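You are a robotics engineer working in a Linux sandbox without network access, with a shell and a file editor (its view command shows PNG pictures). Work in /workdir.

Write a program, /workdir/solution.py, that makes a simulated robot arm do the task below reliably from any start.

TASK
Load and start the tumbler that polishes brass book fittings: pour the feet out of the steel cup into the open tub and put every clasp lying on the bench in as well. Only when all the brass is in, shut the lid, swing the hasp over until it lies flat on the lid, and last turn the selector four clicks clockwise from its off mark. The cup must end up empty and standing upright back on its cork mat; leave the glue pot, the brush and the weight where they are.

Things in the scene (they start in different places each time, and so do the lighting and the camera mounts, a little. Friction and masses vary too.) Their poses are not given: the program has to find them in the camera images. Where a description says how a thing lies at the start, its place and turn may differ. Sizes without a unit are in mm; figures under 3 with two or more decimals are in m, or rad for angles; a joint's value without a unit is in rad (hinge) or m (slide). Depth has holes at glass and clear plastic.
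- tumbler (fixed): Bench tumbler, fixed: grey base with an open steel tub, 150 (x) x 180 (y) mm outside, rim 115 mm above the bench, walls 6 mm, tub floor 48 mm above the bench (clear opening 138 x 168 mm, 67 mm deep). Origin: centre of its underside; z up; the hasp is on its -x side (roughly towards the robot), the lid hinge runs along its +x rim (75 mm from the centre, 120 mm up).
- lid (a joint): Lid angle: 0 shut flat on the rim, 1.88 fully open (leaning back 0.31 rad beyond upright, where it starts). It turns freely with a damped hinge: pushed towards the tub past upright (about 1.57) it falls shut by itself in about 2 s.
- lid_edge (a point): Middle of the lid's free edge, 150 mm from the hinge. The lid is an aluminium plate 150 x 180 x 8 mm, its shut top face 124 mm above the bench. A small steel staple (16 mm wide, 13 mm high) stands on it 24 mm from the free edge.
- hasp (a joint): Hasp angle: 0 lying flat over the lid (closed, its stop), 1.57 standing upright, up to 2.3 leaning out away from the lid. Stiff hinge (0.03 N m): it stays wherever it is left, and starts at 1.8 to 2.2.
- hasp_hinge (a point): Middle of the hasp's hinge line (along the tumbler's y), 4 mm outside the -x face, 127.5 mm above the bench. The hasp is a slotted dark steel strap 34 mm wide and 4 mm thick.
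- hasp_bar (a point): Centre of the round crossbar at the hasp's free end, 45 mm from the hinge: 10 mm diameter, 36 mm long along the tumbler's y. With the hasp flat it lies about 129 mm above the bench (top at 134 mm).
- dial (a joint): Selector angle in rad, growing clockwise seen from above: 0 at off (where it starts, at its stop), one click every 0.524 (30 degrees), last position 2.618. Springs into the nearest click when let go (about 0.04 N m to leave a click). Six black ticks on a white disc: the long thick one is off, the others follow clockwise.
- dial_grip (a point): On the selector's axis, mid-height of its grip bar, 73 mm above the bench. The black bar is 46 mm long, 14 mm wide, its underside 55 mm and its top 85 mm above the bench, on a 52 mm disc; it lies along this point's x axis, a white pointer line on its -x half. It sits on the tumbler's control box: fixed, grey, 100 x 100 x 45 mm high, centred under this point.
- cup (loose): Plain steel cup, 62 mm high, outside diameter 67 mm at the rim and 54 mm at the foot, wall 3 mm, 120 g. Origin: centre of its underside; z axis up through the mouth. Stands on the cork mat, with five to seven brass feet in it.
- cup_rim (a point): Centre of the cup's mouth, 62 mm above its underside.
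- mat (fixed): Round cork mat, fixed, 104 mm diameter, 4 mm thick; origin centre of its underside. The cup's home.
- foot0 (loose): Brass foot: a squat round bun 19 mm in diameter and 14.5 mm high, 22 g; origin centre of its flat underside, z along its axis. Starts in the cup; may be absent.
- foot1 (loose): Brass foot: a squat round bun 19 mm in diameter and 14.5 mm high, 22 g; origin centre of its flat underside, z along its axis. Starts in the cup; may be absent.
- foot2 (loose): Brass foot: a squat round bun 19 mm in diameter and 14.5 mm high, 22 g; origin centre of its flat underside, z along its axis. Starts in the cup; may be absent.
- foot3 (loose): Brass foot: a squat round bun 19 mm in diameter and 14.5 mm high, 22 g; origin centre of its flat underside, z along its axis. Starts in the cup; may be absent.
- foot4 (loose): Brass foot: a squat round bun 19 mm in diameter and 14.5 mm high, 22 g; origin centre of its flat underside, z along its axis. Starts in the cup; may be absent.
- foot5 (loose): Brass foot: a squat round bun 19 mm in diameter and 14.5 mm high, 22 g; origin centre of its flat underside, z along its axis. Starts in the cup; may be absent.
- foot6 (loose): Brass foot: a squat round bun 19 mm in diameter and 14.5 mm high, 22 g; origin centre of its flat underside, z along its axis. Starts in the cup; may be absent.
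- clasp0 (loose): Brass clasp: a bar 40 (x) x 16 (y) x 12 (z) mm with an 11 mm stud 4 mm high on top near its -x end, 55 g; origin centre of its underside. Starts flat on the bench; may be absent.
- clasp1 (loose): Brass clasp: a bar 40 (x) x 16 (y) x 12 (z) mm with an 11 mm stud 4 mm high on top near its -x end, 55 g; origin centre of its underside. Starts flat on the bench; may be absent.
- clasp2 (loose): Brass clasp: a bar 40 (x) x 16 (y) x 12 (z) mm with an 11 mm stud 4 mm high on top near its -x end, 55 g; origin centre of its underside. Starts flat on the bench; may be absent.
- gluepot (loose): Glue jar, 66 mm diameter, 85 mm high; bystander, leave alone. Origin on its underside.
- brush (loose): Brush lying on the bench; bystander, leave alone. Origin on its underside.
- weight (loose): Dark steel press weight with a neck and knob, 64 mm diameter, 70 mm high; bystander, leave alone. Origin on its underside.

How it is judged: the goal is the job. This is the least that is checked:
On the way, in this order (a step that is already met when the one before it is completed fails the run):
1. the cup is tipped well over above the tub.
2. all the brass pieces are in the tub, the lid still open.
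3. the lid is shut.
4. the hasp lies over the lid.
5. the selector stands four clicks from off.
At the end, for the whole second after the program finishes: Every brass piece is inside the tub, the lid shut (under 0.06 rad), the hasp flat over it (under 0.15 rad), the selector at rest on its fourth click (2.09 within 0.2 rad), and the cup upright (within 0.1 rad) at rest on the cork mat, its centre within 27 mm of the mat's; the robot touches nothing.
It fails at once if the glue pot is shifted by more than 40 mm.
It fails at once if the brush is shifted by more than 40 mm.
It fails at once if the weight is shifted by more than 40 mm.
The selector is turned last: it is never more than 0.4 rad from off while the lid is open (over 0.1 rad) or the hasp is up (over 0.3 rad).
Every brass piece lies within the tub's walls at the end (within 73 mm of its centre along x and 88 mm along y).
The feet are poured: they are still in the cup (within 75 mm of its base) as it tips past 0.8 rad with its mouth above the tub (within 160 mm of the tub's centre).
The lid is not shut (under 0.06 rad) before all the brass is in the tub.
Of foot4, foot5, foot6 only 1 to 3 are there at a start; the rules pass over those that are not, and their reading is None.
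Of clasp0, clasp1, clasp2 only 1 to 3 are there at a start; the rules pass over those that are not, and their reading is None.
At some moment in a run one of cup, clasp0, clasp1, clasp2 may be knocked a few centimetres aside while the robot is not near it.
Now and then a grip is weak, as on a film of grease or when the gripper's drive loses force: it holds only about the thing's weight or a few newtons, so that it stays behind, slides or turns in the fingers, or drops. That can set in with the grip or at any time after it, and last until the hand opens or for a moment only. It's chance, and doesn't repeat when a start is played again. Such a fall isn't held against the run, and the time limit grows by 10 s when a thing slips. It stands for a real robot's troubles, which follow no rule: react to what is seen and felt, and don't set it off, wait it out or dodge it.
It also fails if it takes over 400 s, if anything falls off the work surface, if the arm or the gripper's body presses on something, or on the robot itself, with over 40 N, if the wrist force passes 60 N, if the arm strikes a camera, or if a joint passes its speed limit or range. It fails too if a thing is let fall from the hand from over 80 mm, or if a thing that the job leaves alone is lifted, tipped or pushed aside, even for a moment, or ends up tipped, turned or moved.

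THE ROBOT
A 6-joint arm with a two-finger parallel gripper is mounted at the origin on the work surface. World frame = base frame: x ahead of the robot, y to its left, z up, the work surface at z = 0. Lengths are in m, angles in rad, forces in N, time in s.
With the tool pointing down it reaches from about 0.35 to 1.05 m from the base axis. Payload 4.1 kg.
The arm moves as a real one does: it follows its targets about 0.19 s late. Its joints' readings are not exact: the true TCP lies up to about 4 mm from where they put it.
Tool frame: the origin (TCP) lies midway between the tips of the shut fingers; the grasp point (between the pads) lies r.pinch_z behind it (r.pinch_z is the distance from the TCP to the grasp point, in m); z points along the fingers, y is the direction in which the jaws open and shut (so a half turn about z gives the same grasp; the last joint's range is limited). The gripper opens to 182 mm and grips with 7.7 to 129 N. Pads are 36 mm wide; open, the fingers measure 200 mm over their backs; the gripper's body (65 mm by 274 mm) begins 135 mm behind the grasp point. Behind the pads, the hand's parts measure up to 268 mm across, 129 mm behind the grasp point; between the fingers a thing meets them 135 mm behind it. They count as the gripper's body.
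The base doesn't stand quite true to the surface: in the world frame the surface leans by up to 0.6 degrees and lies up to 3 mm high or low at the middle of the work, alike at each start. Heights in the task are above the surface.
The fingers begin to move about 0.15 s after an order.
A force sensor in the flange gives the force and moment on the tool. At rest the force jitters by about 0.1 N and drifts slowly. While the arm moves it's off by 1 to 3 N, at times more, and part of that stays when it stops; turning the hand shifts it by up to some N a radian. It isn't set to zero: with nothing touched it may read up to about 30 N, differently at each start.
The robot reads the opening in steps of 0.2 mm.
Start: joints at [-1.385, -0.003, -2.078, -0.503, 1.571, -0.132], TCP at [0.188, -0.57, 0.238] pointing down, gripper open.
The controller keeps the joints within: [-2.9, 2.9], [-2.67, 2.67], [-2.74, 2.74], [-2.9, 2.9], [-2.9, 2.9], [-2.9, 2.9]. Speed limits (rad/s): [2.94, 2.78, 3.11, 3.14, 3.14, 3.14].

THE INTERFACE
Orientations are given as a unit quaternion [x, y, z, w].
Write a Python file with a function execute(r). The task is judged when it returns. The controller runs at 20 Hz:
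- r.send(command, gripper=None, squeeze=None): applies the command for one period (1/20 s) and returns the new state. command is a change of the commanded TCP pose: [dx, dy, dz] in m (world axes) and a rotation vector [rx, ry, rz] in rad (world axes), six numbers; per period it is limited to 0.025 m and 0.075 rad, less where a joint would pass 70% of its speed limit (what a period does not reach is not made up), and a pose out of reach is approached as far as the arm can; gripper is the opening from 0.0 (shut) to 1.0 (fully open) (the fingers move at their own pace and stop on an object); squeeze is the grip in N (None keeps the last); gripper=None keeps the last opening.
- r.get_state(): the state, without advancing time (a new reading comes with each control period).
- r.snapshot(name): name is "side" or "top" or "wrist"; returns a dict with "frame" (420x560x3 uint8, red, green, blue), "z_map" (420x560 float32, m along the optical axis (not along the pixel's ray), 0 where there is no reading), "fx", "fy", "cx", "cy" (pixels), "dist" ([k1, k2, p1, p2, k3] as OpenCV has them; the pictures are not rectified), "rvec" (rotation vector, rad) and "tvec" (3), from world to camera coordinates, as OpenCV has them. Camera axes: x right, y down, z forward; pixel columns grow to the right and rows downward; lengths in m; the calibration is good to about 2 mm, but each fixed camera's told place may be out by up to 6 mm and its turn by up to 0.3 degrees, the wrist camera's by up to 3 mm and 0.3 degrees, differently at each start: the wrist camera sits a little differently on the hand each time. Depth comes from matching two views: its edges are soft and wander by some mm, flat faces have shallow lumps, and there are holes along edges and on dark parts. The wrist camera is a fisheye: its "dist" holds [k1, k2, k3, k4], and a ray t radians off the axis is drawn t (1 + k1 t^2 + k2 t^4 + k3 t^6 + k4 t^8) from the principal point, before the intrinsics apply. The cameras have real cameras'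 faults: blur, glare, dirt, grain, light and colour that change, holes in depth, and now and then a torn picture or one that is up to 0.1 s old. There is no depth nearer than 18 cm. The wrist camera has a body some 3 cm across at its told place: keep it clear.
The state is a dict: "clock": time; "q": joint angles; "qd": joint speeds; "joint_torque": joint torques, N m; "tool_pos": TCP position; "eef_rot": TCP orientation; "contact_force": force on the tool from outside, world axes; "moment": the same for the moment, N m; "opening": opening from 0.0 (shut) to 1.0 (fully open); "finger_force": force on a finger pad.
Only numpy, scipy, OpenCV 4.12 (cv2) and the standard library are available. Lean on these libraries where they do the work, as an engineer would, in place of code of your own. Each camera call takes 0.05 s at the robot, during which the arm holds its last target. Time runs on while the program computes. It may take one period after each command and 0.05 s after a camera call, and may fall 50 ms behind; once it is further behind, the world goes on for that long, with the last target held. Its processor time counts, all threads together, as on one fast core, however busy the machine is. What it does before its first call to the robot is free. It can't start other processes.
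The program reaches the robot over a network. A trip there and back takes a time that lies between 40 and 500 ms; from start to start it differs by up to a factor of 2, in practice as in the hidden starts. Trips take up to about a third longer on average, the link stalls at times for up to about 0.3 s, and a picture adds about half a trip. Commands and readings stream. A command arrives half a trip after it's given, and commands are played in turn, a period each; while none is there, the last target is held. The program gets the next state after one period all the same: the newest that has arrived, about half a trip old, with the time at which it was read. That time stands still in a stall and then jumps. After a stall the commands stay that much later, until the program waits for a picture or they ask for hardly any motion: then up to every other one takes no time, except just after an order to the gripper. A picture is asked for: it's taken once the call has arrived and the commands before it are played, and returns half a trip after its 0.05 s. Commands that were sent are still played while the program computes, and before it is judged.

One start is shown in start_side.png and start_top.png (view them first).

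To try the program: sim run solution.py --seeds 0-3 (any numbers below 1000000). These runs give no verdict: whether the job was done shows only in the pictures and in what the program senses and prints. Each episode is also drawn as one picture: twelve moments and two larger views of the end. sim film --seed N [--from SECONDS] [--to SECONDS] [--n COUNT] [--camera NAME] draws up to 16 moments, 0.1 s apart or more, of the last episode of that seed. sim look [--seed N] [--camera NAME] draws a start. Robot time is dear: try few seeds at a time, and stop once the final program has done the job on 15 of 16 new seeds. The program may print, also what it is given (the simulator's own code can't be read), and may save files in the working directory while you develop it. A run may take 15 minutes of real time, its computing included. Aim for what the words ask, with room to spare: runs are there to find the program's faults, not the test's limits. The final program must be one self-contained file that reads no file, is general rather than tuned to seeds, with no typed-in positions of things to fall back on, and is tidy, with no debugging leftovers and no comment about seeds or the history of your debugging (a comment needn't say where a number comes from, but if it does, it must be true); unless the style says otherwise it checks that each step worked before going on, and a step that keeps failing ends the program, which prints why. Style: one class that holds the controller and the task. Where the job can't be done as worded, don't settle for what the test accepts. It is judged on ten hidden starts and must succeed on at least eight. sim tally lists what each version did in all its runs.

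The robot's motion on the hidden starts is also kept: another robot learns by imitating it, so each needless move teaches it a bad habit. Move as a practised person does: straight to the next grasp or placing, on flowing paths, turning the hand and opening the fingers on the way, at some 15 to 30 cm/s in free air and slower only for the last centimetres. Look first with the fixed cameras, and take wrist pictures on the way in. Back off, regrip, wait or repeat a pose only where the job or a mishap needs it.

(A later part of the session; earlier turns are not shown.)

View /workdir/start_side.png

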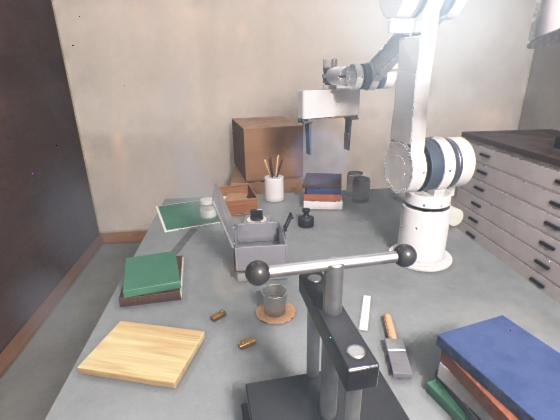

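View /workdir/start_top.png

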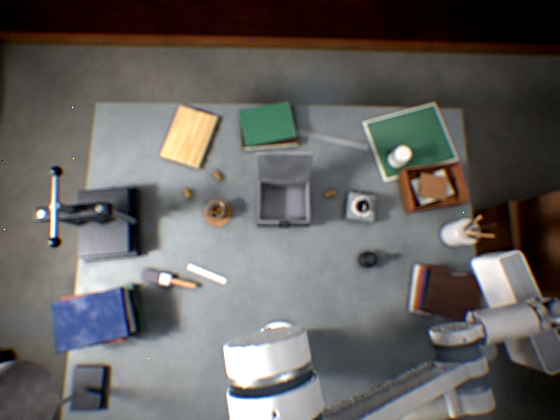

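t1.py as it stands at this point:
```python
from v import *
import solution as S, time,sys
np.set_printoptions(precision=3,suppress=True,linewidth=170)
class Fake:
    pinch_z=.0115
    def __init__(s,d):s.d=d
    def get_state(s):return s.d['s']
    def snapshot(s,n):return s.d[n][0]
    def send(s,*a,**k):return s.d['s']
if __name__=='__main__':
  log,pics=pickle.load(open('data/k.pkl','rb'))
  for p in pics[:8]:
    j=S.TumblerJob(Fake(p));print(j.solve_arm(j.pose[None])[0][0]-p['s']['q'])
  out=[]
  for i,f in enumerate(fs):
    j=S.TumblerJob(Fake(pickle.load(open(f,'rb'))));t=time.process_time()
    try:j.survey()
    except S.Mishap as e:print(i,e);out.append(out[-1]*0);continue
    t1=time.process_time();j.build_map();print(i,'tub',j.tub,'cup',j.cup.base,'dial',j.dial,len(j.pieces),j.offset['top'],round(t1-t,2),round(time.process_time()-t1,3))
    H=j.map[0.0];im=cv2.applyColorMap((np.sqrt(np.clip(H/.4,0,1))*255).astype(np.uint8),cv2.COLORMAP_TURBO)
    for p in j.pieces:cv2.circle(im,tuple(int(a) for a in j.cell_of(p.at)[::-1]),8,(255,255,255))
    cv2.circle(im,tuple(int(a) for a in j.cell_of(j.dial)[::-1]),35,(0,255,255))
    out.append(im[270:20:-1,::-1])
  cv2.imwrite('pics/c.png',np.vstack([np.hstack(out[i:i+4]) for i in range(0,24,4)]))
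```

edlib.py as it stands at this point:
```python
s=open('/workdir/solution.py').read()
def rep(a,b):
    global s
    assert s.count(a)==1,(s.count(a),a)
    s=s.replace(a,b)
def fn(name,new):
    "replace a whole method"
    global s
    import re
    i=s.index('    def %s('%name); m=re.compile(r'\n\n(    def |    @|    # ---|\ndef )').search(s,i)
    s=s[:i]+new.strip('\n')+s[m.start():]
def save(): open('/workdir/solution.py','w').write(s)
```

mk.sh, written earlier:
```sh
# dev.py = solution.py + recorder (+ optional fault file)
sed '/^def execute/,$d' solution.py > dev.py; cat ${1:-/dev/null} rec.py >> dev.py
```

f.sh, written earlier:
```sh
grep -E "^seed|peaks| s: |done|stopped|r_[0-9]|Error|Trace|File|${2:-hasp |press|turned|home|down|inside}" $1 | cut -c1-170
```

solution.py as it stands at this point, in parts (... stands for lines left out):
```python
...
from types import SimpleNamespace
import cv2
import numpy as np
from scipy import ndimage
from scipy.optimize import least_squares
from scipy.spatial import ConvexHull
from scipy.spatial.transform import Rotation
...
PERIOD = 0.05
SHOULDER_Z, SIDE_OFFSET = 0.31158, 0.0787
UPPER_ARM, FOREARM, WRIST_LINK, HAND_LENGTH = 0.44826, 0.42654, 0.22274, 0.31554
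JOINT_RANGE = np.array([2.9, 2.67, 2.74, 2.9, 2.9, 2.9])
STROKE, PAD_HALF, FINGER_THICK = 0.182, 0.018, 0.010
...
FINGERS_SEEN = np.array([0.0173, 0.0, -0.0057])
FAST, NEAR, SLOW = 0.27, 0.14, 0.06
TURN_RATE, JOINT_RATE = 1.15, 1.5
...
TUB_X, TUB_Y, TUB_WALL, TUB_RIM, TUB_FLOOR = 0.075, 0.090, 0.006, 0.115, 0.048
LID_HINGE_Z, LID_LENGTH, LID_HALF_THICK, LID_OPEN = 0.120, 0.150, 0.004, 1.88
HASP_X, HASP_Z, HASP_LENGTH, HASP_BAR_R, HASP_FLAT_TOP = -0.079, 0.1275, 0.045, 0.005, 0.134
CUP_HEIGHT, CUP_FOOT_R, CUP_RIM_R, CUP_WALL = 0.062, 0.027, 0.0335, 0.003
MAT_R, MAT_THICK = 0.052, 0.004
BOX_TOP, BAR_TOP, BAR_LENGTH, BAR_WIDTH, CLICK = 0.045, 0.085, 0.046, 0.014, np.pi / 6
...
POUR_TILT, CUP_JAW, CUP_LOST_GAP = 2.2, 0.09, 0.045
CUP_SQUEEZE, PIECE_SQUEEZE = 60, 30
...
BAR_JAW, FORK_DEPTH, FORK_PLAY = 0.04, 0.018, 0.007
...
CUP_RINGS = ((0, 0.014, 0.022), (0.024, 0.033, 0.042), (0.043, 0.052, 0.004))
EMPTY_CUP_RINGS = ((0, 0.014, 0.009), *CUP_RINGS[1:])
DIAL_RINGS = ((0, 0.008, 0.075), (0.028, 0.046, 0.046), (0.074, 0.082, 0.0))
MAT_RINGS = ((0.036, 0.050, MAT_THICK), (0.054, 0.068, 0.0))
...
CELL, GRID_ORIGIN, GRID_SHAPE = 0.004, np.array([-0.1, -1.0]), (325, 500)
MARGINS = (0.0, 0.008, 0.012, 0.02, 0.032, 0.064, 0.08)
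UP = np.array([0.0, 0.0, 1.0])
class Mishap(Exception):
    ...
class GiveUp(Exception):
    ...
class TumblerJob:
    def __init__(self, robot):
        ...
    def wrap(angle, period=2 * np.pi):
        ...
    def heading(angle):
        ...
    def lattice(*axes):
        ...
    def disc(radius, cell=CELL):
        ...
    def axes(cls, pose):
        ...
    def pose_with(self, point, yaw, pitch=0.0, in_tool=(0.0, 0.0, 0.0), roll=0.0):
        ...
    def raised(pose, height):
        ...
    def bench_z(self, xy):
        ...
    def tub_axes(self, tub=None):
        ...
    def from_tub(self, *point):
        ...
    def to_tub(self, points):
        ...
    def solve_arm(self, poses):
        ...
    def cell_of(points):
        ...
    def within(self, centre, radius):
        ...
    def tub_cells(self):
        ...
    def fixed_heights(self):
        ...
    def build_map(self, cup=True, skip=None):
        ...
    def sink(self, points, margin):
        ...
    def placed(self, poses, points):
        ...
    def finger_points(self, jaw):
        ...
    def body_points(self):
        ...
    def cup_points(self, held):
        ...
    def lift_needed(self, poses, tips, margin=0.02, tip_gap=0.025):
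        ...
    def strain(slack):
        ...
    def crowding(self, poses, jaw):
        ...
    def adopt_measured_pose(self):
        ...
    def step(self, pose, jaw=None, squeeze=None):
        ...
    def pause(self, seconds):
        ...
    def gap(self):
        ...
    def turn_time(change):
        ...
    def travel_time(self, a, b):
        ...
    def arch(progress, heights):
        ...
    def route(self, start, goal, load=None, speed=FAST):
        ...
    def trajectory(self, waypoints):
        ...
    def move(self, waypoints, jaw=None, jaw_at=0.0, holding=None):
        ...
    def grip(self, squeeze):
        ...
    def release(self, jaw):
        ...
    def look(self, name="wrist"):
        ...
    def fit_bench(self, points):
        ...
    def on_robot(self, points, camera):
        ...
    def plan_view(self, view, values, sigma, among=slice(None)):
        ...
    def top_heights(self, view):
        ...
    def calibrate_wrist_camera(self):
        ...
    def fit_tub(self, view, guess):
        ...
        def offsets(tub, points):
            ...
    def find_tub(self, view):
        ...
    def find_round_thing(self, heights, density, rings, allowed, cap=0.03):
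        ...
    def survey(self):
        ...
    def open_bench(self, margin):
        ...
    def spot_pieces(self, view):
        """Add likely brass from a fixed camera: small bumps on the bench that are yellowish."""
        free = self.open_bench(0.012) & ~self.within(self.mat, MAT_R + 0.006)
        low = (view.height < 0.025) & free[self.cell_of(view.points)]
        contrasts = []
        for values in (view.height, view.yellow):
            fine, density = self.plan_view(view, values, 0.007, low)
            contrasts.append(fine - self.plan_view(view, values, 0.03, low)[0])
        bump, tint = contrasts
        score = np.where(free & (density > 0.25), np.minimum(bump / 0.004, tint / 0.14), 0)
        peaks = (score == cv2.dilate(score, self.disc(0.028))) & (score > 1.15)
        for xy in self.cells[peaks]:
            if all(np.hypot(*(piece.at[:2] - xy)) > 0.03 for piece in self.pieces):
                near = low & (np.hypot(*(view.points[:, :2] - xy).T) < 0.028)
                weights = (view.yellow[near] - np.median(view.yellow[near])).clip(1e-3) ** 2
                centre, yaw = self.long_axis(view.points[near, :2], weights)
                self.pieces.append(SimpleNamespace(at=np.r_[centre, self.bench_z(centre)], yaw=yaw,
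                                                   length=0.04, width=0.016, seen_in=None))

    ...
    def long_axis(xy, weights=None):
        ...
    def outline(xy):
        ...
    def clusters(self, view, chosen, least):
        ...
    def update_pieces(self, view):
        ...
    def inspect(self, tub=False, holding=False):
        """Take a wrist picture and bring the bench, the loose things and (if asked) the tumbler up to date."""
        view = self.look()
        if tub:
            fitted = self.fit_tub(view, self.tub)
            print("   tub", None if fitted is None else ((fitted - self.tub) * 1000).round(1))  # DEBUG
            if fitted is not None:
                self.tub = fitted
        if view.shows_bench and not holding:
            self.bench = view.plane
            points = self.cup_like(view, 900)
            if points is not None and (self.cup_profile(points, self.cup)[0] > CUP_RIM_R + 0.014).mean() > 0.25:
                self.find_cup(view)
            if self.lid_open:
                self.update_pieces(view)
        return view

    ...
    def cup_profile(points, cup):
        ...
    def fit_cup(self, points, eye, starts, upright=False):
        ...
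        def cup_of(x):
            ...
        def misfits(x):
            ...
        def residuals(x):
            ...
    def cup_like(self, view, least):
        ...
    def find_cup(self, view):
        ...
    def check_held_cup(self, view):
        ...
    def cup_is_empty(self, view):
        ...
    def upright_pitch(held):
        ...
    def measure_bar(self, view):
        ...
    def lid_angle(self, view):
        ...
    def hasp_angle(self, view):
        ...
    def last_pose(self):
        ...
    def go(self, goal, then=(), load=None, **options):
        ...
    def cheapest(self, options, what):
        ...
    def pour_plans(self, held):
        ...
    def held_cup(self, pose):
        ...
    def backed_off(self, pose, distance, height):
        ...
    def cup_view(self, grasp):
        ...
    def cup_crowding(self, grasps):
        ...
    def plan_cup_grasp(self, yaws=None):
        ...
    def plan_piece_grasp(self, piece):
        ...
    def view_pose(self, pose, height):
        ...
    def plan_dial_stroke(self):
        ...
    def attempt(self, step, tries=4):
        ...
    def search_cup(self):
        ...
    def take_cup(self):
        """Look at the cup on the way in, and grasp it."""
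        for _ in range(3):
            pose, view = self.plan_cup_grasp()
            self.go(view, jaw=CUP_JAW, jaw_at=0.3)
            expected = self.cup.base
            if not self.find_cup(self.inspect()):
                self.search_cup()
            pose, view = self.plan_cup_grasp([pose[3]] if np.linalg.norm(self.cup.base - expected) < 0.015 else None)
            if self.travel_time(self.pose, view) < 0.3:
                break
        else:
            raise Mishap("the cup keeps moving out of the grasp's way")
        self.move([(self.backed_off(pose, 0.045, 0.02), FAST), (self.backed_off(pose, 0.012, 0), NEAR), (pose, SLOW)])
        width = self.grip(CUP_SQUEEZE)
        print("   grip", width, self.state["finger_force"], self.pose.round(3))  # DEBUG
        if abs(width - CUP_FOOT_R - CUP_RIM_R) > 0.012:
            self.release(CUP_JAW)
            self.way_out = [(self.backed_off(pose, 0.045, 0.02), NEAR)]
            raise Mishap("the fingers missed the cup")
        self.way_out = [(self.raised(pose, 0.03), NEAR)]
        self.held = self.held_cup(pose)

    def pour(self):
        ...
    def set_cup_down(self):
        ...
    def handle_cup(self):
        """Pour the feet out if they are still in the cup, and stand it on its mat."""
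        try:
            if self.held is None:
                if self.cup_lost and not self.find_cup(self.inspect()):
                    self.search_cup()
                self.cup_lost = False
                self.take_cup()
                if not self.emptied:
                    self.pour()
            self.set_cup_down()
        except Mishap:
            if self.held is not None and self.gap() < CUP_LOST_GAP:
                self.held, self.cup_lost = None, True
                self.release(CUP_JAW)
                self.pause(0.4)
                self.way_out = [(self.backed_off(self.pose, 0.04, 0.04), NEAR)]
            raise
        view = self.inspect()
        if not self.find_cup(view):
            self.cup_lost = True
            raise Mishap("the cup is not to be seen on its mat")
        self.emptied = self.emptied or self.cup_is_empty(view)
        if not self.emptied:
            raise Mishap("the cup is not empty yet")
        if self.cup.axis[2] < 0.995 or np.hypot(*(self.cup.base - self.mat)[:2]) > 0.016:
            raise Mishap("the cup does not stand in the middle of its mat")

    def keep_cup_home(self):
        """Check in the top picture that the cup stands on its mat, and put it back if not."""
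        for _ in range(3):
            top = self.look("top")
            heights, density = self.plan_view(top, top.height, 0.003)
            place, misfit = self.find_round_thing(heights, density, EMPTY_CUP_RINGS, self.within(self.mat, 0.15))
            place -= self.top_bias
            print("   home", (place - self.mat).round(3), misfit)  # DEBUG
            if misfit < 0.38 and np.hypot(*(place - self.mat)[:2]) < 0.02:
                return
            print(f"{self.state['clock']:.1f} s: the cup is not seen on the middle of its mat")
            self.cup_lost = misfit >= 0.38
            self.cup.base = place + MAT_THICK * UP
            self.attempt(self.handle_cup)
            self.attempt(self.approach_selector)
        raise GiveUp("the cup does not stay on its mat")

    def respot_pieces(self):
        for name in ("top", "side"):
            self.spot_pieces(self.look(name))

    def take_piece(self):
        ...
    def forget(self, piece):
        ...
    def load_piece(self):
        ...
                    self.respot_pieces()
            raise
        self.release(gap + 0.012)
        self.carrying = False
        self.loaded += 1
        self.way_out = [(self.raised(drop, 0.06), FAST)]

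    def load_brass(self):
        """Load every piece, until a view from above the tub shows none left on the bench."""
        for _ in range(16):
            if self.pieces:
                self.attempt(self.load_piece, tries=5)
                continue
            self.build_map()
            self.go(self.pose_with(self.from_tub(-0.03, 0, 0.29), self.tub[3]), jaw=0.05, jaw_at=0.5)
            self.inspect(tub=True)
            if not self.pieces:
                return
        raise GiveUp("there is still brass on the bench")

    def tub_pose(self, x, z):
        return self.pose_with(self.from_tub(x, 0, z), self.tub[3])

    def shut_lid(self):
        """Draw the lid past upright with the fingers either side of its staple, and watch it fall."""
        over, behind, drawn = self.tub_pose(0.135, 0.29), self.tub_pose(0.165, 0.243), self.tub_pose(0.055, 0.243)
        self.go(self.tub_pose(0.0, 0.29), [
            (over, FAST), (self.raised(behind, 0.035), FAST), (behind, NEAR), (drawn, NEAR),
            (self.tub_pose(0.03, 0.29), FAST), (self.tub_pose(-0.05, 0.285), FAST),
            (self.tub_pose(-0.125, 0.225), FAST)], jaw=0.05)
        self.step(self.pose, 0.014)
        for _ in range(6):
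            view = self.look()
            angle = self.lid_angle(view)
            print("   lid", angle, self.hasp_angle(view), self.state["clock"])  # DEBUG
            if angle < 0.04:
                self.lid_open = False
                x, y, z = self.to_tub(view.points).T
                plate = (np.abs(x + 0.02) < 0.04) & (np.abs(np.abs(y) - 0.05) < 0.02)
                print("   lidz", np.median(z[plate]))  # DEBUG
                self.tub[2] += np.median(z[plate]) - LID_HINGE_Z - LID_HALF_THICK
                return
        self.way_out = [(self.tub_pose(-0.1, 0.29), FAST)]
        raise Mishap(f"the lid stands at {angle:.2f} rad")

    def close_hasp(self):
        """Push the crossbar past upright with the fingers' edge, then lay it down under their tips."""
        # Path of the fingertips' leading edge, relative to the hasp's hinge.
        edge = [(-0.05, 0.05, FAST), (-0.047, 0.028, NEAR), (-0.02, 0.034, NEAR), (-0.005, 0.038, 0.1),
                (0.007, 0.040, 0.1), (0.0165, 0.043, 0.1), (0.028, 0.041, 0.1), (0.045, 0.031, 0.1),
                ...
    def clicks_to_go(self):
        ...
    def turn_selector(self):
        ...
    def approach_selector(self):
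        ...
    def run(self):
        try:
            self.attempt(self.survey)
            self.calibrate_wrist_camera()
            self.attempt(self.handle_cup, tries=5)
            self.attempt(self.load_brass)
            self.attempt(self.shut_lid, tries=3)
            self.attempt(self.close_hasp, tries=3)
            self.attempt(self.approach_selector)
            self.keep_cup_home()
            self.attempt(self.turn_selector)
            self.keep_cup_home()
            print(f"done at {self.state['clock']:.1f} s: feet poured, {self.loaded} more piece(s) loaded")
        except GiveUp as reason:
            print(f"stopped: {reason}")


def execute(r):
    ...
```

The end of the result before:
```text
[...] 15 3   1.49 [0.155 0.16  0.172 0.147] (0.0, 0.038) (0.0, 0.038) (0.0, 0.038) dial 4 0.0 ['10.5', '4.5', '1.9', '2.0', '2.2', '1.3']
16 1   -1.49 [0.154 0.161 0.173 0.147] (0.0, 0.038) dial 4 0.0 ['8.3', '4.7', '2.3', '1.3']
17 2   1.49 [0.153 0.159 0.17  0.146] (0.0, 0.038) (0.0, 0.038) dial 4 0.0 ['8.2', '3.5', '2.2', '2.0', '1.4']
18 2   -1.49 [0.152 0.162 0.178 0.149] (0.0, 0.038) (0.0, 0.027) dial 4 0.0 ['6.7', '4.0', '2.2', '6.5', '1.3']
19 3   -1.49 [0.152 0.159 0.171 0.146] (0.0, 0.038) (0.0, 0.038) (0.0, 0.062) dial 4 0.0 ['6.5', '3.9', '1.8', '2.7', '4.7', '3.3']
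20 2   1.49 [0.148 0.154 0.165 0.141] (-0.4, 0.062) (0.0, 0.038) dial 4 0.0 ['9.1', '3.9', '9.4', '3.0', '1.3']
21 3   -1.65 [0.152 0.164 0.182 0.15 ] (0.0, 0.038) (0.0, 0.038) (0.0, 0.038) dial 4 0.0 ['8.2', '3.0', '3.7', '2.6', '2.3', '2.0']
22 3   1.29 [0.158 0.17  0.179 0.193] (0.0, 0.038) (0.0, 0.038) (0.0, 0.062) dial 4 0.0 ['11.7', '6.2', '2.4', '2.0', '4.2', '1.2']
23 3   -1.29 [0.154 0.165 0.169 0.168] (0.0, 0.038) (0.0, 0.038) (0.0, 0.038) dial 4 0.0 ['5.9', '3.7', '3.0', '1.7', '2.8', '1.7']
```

```bash
cd /workdir; cat > t5.py <<'E'
from t1 import *
import io,contextlib,inspect,textwrap
src=textwrap.dedent(inspect.getsource(S.TumblerJob.spot_pieces)).replace("    for xy in self.cells[peaks]:","    print(' '.join('(%.2f,%.2f) %.1f/%.2f/%.1f'%(*xy,b*1000,t,d) for xy,b,t,d in zip(self.cells[peaks],bump[peaks],tint[peaks],density[peaks])),end=' || ')\n    for xy in self.cells[peaks]:")
exec(src,S.__dict__);S.TumblerJob.spot_pieces=S.spot_pieces;S.TumblerJob.measure_bar=lambda *a:0
for i,f in enumerate(fs):
    j=S.TumblerJob(Fake(pickle.load(open(f,'rb'))));print(i,end=' ');j.survey();print(len(j.pieces))
E
python3 t5.py
```

```text
0 (0.63,0.36) 6.4/0.37/1.0 || (0.62,0.37) 5.5/0.42/1.9 || 1
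1 (0.48,0.18) 7.7/0.33/1.1 || (0.49,0.18) 7.1/0.31/1.0 || 1
2 (0.47,0.36) 6.6/0.42/1.0 (0.57,-0.33) 5.8/0.34/1.0 || (0.45,0.37) 7.8/0.41/0.3 (0.55,0.26) 8.3/0.36/1.3 || 3
3 (0.46,0.38) 7.1/0.22/1.2 (0.53,0.34) 5.9/0.27/1.1 (0.59,-0.27) 8.3/0.50/1.0 || (0.45,0.38) 9.8/0.39/0.4 (0.53,0.33) 7.0/0.45/1.7 || 3
4  || (0.56,0.37) 8.1/0.35/1.9 || 1
5 (0.54,0.35) 8.5/0.33/1.0 || (0.54,0.35) 6.3/0.39/2.0 || 1
6 (0.54,-0.24) 6.1/0.42/1.0 (0.57,0.21) 6.8/0.42/1.0 || (0.58,0.21) 7.4/0.34/1.0 || 2
7 (0.52,-0.19) 8.1/0.38/1.1 (0.64,0.18) 6.0/0.35/0.9 || (0.63,0.19) 6.2/0.29/1.2 || 2
8 (0.48,-0.74) 5.2/0.17/0.3 (0.50,0.15) 8.5/0.47/1.0 (0.50,-0.29) 5.3/0.40/1.0 (0.58,0.24) 7.0/0.29/1.1 || (0.48,0.16) 7.8/0.27/0.3 (0.59,0.24) 8.9/0.32/1.2 || 4
9 (0.38,-0.74) 6.0/0.32/0.3 (0.50,-0.18) 4.7/0.30/0.7 (0.57,-0.29) 6.5/0.46/1.0 (0.63,0.22) 8.5/0.32/1.0 || (0.62,0.22) 6.9/0.39/1.2 || 4
10 (0.60,0.27) 5.6/0.21/1.1 || (0.61,0.27) 8.6/0.34/1.4 || 1
11 (0.53,0.36) 8.7/0.37/1.0 (0.58,0.28) 7.3/0.36/1.0 (0.66,-0.20) 5.5/0.36/1.0 || (0.53,0.35) 8.0/0.26/1.6 (0.57,0.28) 6.6/0.23/1.0 (0.66,-0.19) 7.6/0.21/0.3 || 3
12 (0.52,0.33) 5.6/0.46/1.1 (0.56,-0.28) 8.3/0.45/0.9 || (0.52,0.33) 8.3/0.44/1.6 (0.67,0.22) 7.1/0.43/1.2 (0.69,0.30) 6.3/0.17/0.3 || 4
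13 (0.52,-0.26) 5.4/0.18/1.1 || (0.45,0.35) 8.6/0.30/1.1 (0.59,0.17) 7.2/0.31/0.6 || 3
14 (0.46,0.35) 7.2/0.37/1.1 (0.54,0.35) 7.4/0.32/1.1 || (0.46,-0.24) 5.7/0.20/0.3 (0.47,0.35) 6.9/0.33/1.6 (0.54,0.35) 7.3/0.38/1.6 || 3
15 (0.59,0.35) 7.0/0.22/1.1 (0.64,0.23) 8.3/0.32/0.9 (0.66,-0.26) 8.6/0.39/1.0 || (0.59,0.34) 8.4/0.33/1.5 (0.64,0.22) 7.0/0.37/1.1 || 3
16 (0.68,-0.24) 6.5/0.31/0.9 ||  || 1
17 (0.50,0.38) 5.5/0.27/1.1 (0.57,0.36) 7.1/0.23/1.2 || (0.50,0.37) 6.4/0.45/1.8 (0.58,0.35) 7.5/0.45/1.9 || 2
18 (0.52,0.38) 6.6/0.21/1.1 (0.62,0.23) 6.8/0.17/1.1 || (0.53,0.38) 7.8/0.43/2.0 (0.62,0.23) 7.7/0.27/1.7 || 2
19 (0.48,0.34) 5.4/0.32/1.2 (0.58,0.31) 7.0/0.34/1.0 (0.61,-0.24) 7.5/0.47/1.0 || (0.50,0.33) 7.2/0.33/1.2 (0.58,0.30) 7.5/0.35/1.6 || 3
20 (0.53,-0.15) 7.2/0.37/1.0 (0.66,0.15) 6.8/0.24/1.1 || (0.66,0.14) 6.3/0.22/1.1 || 2
21 (0.52,-0.29) 9.0/0.55/0.9 (0.56,0.44) 7.6/0.36/1.0 || (0.56,0.44) 7.3/0.39/2.3 (0.68,0.18) 6.6/0.38/1.3 || 3
22 (0.54,0.30) 5.6/0.35/1.1 (0.66,-0.20) 10.2/0.40/1.0 (0.67,0.24) 7.6/0.28/1.0 || (0.55,0.30) 7.0/0.42/1.4 (0.67,-0.18) 7.6/0.28/0.3 (0.68,0.24) 7.3/0.34/1.3 || 3
23 (0.50,0.42) 7.6/0.38/1.1 (0.52,-0.34) 6.9/0.42/1.1 (0.64,0.31) 8.0/0.33/0.9 || (0.49,0.41) 6.9/0.49/2.0 (0.62,0.32) 7.4/0.35/1.7 || 3
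```

```bash
cd /workdir; cat > ed.py <<'E'
from edlib import *
import edlib,re
rep("free & (density > 0.25)","free & (density > 0.5)")
rep("free = self.open_bench(0.012) & ~self.within(self.mat, MAT_R + 0.006)","free = self.open_bench(0.012) & ~self.within(self.mat, MAT_R + 0.012)")
fn('load_brass','''
    def load_brass(self):
        """Load every piece, until a view from over the lid, which also shows what it hid, finds none."""
        for _ in range(20):
            if self.pieces or self.carrying:
                self.attempt(self.load_piece, tries=5)
            elif not self.cup_is_home():
                self.attempt(self.handle_cup)
            else:
                self.build_map()
                self.go(self.tub_pose(0.0, 0.27), [(self.tub_pose(0.06, 0.295), FAST)], jaw=0.05, jaw_at=0.4)
                self.inspect(tub=True)
                if not self.pieces:
                    return
        raise GiveUp("there is still brass on the bench")
''')
fn('shut_lid','''
    def shut_lid(self):
        """Draw the lid past upright with the fingers either side of its staple, and watch it fall."""
        path = [(0.13, 0.297, FAST), (0.167, 0.28, FAST), (0.167, 0.243, NEAR), (0.055, 0.243, NEAR),
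                (0.03, 0.29, FAST), (-0.05, 0.285, FAST), (-0.125, 0.225, FAST)]
        self.move(self.way_out + [(self.tub_pose(x, z), speed) for x, z, speed in path], jaw=0.05)
        self.step(self.pose, 0.014)
        self.pause(0.3)
        for _ in range(6):
            view = self.look()
            angle = self.lid_angle(view)
            print("   lid", angle, self.hasp_angle(view), self.state["clock"])  # DEBUG
            if angle < 0.04:
                x, y, z = self.to_tub(view.points).T
                plate = (np.abs(x + 0.02) < 0.04) & (np.abs(np.abs(y) - 0.05) < 0.02)
                flat = np.abs(z - 0.124) < 0.003; print("   lidz", np.median(z[plate]).round(4), np.percentile(y[flat & (np.abs(x) < .05)& (np.abs(y) < .12)], [.5, 99.5]).round(4), np.percentile(x[flat & (np.abs(y) < .07)& (np.abs(y) > .03)& (np.abs(x) < .1)], [.5]).round(4))  # DEBUG
                self.tub[2] += np.median(z[plate]) - LID_HINGE_Z - LID_HALF_THICK
                self.lid_open, self.way_out = False, []
                return
        self.way_out = [(self.tub_pose(-0.1, 0.297), FAST)]
        raise Mishap(f"the lid stands at {angle:.2f} rad")
''')
rep("""        if self.cup.axis[2] < 0.995 or np.hypot(*(self.cup.base - self.mat)[:2]) > 0.016:
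""","""        if not self.cup_is_home():
""")
rep("    def keep_cup_home(self):","""    def cup_is_home(self):
        return self.cup.axis[2] > 0.995 and np.hypot(*(self.cup.base - self.mat)[:2]) < 0.017

    def keep_cup_home(self):""")
rep("""                self.search_cup()
            pose, view = self.plan_cup_grasp([""","""                self.search_cup()
            if self.emptied and self.cup_is_home():
                return
            pose, view = self.plan_cup_grasp([""")
rep("""                self.take_cup()
""","""                self.take_cup()
                if self.held is None:
                    return
""")
rep('"""Look at the cup on the way in, and grasp it."""','"""Look at the cup on the way in, and grasp it unless it turns out to be done with."""')
rep("""        view = self.look()
        angle = self.hasp_angle(view)
""","""        view = self.inspect()
        angle = self.hasp_angle(view)
""")
fn('keep_cup_home','''
    def keep_cup_home(self):
        """Check in the top picture that the cup has not been knocked aside, and put it back if it has."""
        top = self.look("top")
        heights, density = self.plan_view(top, top.height, 0.003)
        place, misfit = self.find_round_thing(heights, density, EMPTY_CUP_RINGS, self.within(self.mat, 0.15))
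        place -= self.top_bias
        print("   home", (place - self.mat).round(3), misfit)  # DEBUG
        if misfit > 0.38 or np.hypot(*(place - self.mat)[:2]) > 0.018:
            print(f"{self.state['clock']:.1f} s: the cup is not seen on the middle of its mat")
            if misfit < 0.38:
                self.cup = SimpleNamespace(base=place + MAT_THICK * UP, axis=UP)
            self.attempt(self.handle_cup)
            return False
        return True
''')
rep("""            self.attempt(self.approach_selector)
            self.keep_cup_home()
""","""            if not self.cup_is_home():
                self.attempt(self.handle_cup)
            self.attempt(self.approach_selector)
            if not self.keep_cup_home():
                self.attempt(self.approach_selector)
""")
rep('"""Check in the top picture that the cup has not been knocked aside, and put it back if it has."""','"""True if the top picture shows the cup on its mat; if not, go and put it back."""')
save()
E
python3 ed.py; sh mk.sh; sim run dev.py --seeds 9-16 > o.txt; sh f.sh o.txt "hasp |press|turned|home|lid|tub \[|tub None"
```

```text
seed 9: ran (49.75 s, 1.38 s of it while the program computed)
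  peaks (forces smoothed over 0.04 s; joint_speed as a share of its limit): {'wrist_N': 8.82, 'joint_speed': 0.41}
       tub [-1.9  2.   5.8 -4.7]
       tub [ 1.5 -0.3  1.5 -1.8]
       lid 0.010247134169246323 2.013260280565725 35.9083
       lidz 0.1252 [-0.0888  0.0856] [-0.0774]
       press 1.4
       hasp 0.04570275637073022 -0.00588781926497525
       home [ 0.002 -0.001 -0.   ] 0.16261336
       turned 0.026328853754940717 [5.2 1.7 6.8] [[0.4, 0.0, 0.26], [-1.82, 0.0, 0.26]]
       home [ 0.002 -0.001 -0.003] 0.1824643
    done at 48.2 s: feet poured, 1 more piece(s) loaded
    r_511_69
seed 10: ran (63.87 s, 1.47 s of it while the program computed)
  peaks (forces smoothed over 0.04 s; joint_speed as a share of its limit): {'wrist_N': 10.43, 'joint_speed': 0.48}
       tub [1.4 0.3 4.  4.2]
       tub [ 0.6  1.1  0.8 -1.8]
       lid 0.007727265067242704 2.249332465968614 48.4917
       lidz 0.1249 [-0.0891  0.0866] [-0.0776]
       press 1.9
       hasp 0.015018757954694354 -0.004212348429864045
       home [ 0.003  0.005 -0.002] 0.16636519
       turned 0.026328853754940717 [-0.2 -0.6  3.3] [[3.15, 0.0, -0.26], [0.93, 0.0, -0.26]]
       home [-0.001  0.005 -0.005] 0.1319022
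    done at 62.4 s: feet poured, 3 more piece(s) loaded
    r_526_113
seed 11: ran (64.28 s, 1.62 s of it while the program computed)
  peaks (forces smoothed over 0.04 s; joint_speed as a share of its limit): {'wrist_N': 7.91, 'joint_speed': 0.45}
       tub None
       tub [ 1.9 -1.2  0.1  5.5]
       lid 0.003958239821220907 2.1176815130756372 50.3417
       lidz 0.1245 [-0.0888  0.0866] [-0.0781]
       press 1.2
       hasp 0.02855766322886094 -0.0011671408847812848
       home [-0.006  0.     0.   ] 0.16040374
       turned 0.020965568730786123 [-4.3 -2.1  0.3] [[-0.06, 0.0, 0.0], [-2.28, 0.0, 0.0]]
       home [-0.006 -0.004  0.001] 0.15800793
    done at 62.7 s: feet poured, 3 more piece(s) loaded
    r_563_3
seed 12: ran (65.18 s, 1.55 s of it while the program computed)
  peaks (forces smoothed over 0.04 s; joint_speed as a share of its limit): {'wrist_N': 12.75, 'joint_speed': 0.43}
       tub [  1.7  -4.2   0.2 -10.5]
       tub [-0.6  3.3  0.5  3.6]
       lid 0.004044871804821161 2.174269622362095 41.45
       lidz 0.1245 [-0.0888  0.0858] [-0.0783]
       press 1.5
       hasp 0.024063709031401342 -0.0026419289160995105
       home [-0.003 -0.    -0.   ] 0.18794788
       turned 0.020965568730786123 [-3.  -0.9  1.6] [[2.3, 0.0, 0.0], [0.07, 0.0, 0.0]]
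       home [ 0.001 -0.004 -0.004] 0.20337427
    done at 63.6 s: feet poured, 2 more piece(s) loaded
    r_567_-55
seed 13: ran (77.04 s, 1.7 s of it while the program computed)
  peaks (forces smoothed over 0.04 s; joint_speed as a share of its limit): {'wrist_N': 7.13, 'joint_speed': 0.47}
       tub None
       tub [  0.1  -0.5  -0.5 -12.2]
       lid 0.01402668667556463 2.169404646279621 50.1167
       lidz 0.1256 [-0.0887  0.0872] [-0.0769]
       press 1.3
       hasp 0.010468405108955045 -0.004408252151481726
       home [ 0.012  0.072 -0.   ] 0.18706706
    56.2 s: the cup is not seen on the middle of its mat
       turned 0.020965568730786123 [0.2 2.6 0.7] [[-0.52, 0.0, 0.0], [-2.74, 0.0, 0.0]]
       home [ 0.    -0.004 -0.   ] 0.17142305
    done at 75.5 s: feet poured, 3 more piece(s) loaded
    r_556_-29
seed 14: ran (45.48 s, 1.43 s of it while the program computed)
  peaks (forces smoothed over 0.04 s; joint_speed as a share of its limit): {'wrist_N': 6.74, 'joint_speed': 0.46}
       tub None
       tub [ 0.8 -0.7  0.7 -3.4]
       lid 0.010952137428241015 2.0089141924045237 32.3
       lidz 0.1252 [-0.0891  0.0865] [-0.0775]
       press 1.6
       hasp 0.025213807775746284 -0.004413311939606469
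       home [-0.004  0.007 -0.002] 0.19006333
       turned 0.020965568730786123 [-1.1  1.  -0.7] [[0.1, 0.0, 0.0], [-2.12, 0.0, 0.0]]
       home [-0.008  0.007 -0.002] 0.17718865
    done at 44.0 s: feet poured, 1 more piece(s) loaded
    r_596_-17
seed 15: ran (52.83 s, 1.41 s of it while the program computed)
  peaks (forces smoothed over 0.04 s; joint_speed as a share of its limit): {'wrist_N': 9.69, 'joint_speed': 0.4}
       tub None
       tub [  2.6  -0.3   5.2 -16. ]
       lid -0.005529169649846012 2.26481416939421 39.8833
       lidz 0.1236 [-0.0872  0.0861] [-0.0779]
       press 1.1
       hasp 0.05240817405650644 7.914341282628924e-05
       home [ 0.007 -0.     0.002] 0.1544033
       turned 0.020965568730786123 [ 0.9 -2.4 -0. ] [[-0.24, 0.0, 0.0], [-2.46, 0.0, 0.0]]
       home [ 0.003 -0.     0.001] 0.17699139
    done at 51.4 s: feet poured, 2 more piece(s) loaded
    r_599_46
seed 16: ran (54.67 s, 1.5 s of it while the program computed)
  peaks (forces smoothed over 0.04 s; joint_speed as a share of its limit): {'wrist_N': 15.36, 'joint_speed': 0.41}
       tub [ 5.1  4.9 -0.3  2.2]
       tub [-0.4  1.7  1.2 -3.4]
       lid 0.004692259873236655 2.1194374536686755 41.1917
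       lidz 0.1246 [-0.0887  0.0871] [-0.0783]
       press 2.5
       hasp 0.017080509873442798 -0.0019845067609886766
       home [ 0.003  0.008 -0.001] 0.18036576
       turned 0.020965568730786123 [-7.9 -4.4  1.2] [[0.35, 0.0, 0.0], [-1.88, 0.0, 0.0]]
       home [ 0.003  0.008 -0.004] 0.16537875
    done at 53.1 s: feet poured, 2 more piece(s) loaded
    r_559_-71
seed 9 drawn, picture: /workdir/pics/film_50_9.png
seed 10 drawn, picture: /workdir/pics/film_50_10.png
seed 11 drawn, picture: /workdir/pics/film_50_11.png
seed 12 drawn, picture: /workdir/pics/film_50_12.png
seed 13 drawn, picture: /workdir/pics/film_50_13.png
seed 14 drawn, picture: /workdir/pics/film_50_14.png
seed 15 drawn, picture: /workdir/pics/film_50_15.png
seed 16 drawn, picture: /workdir/pics/film_50_16.png
```

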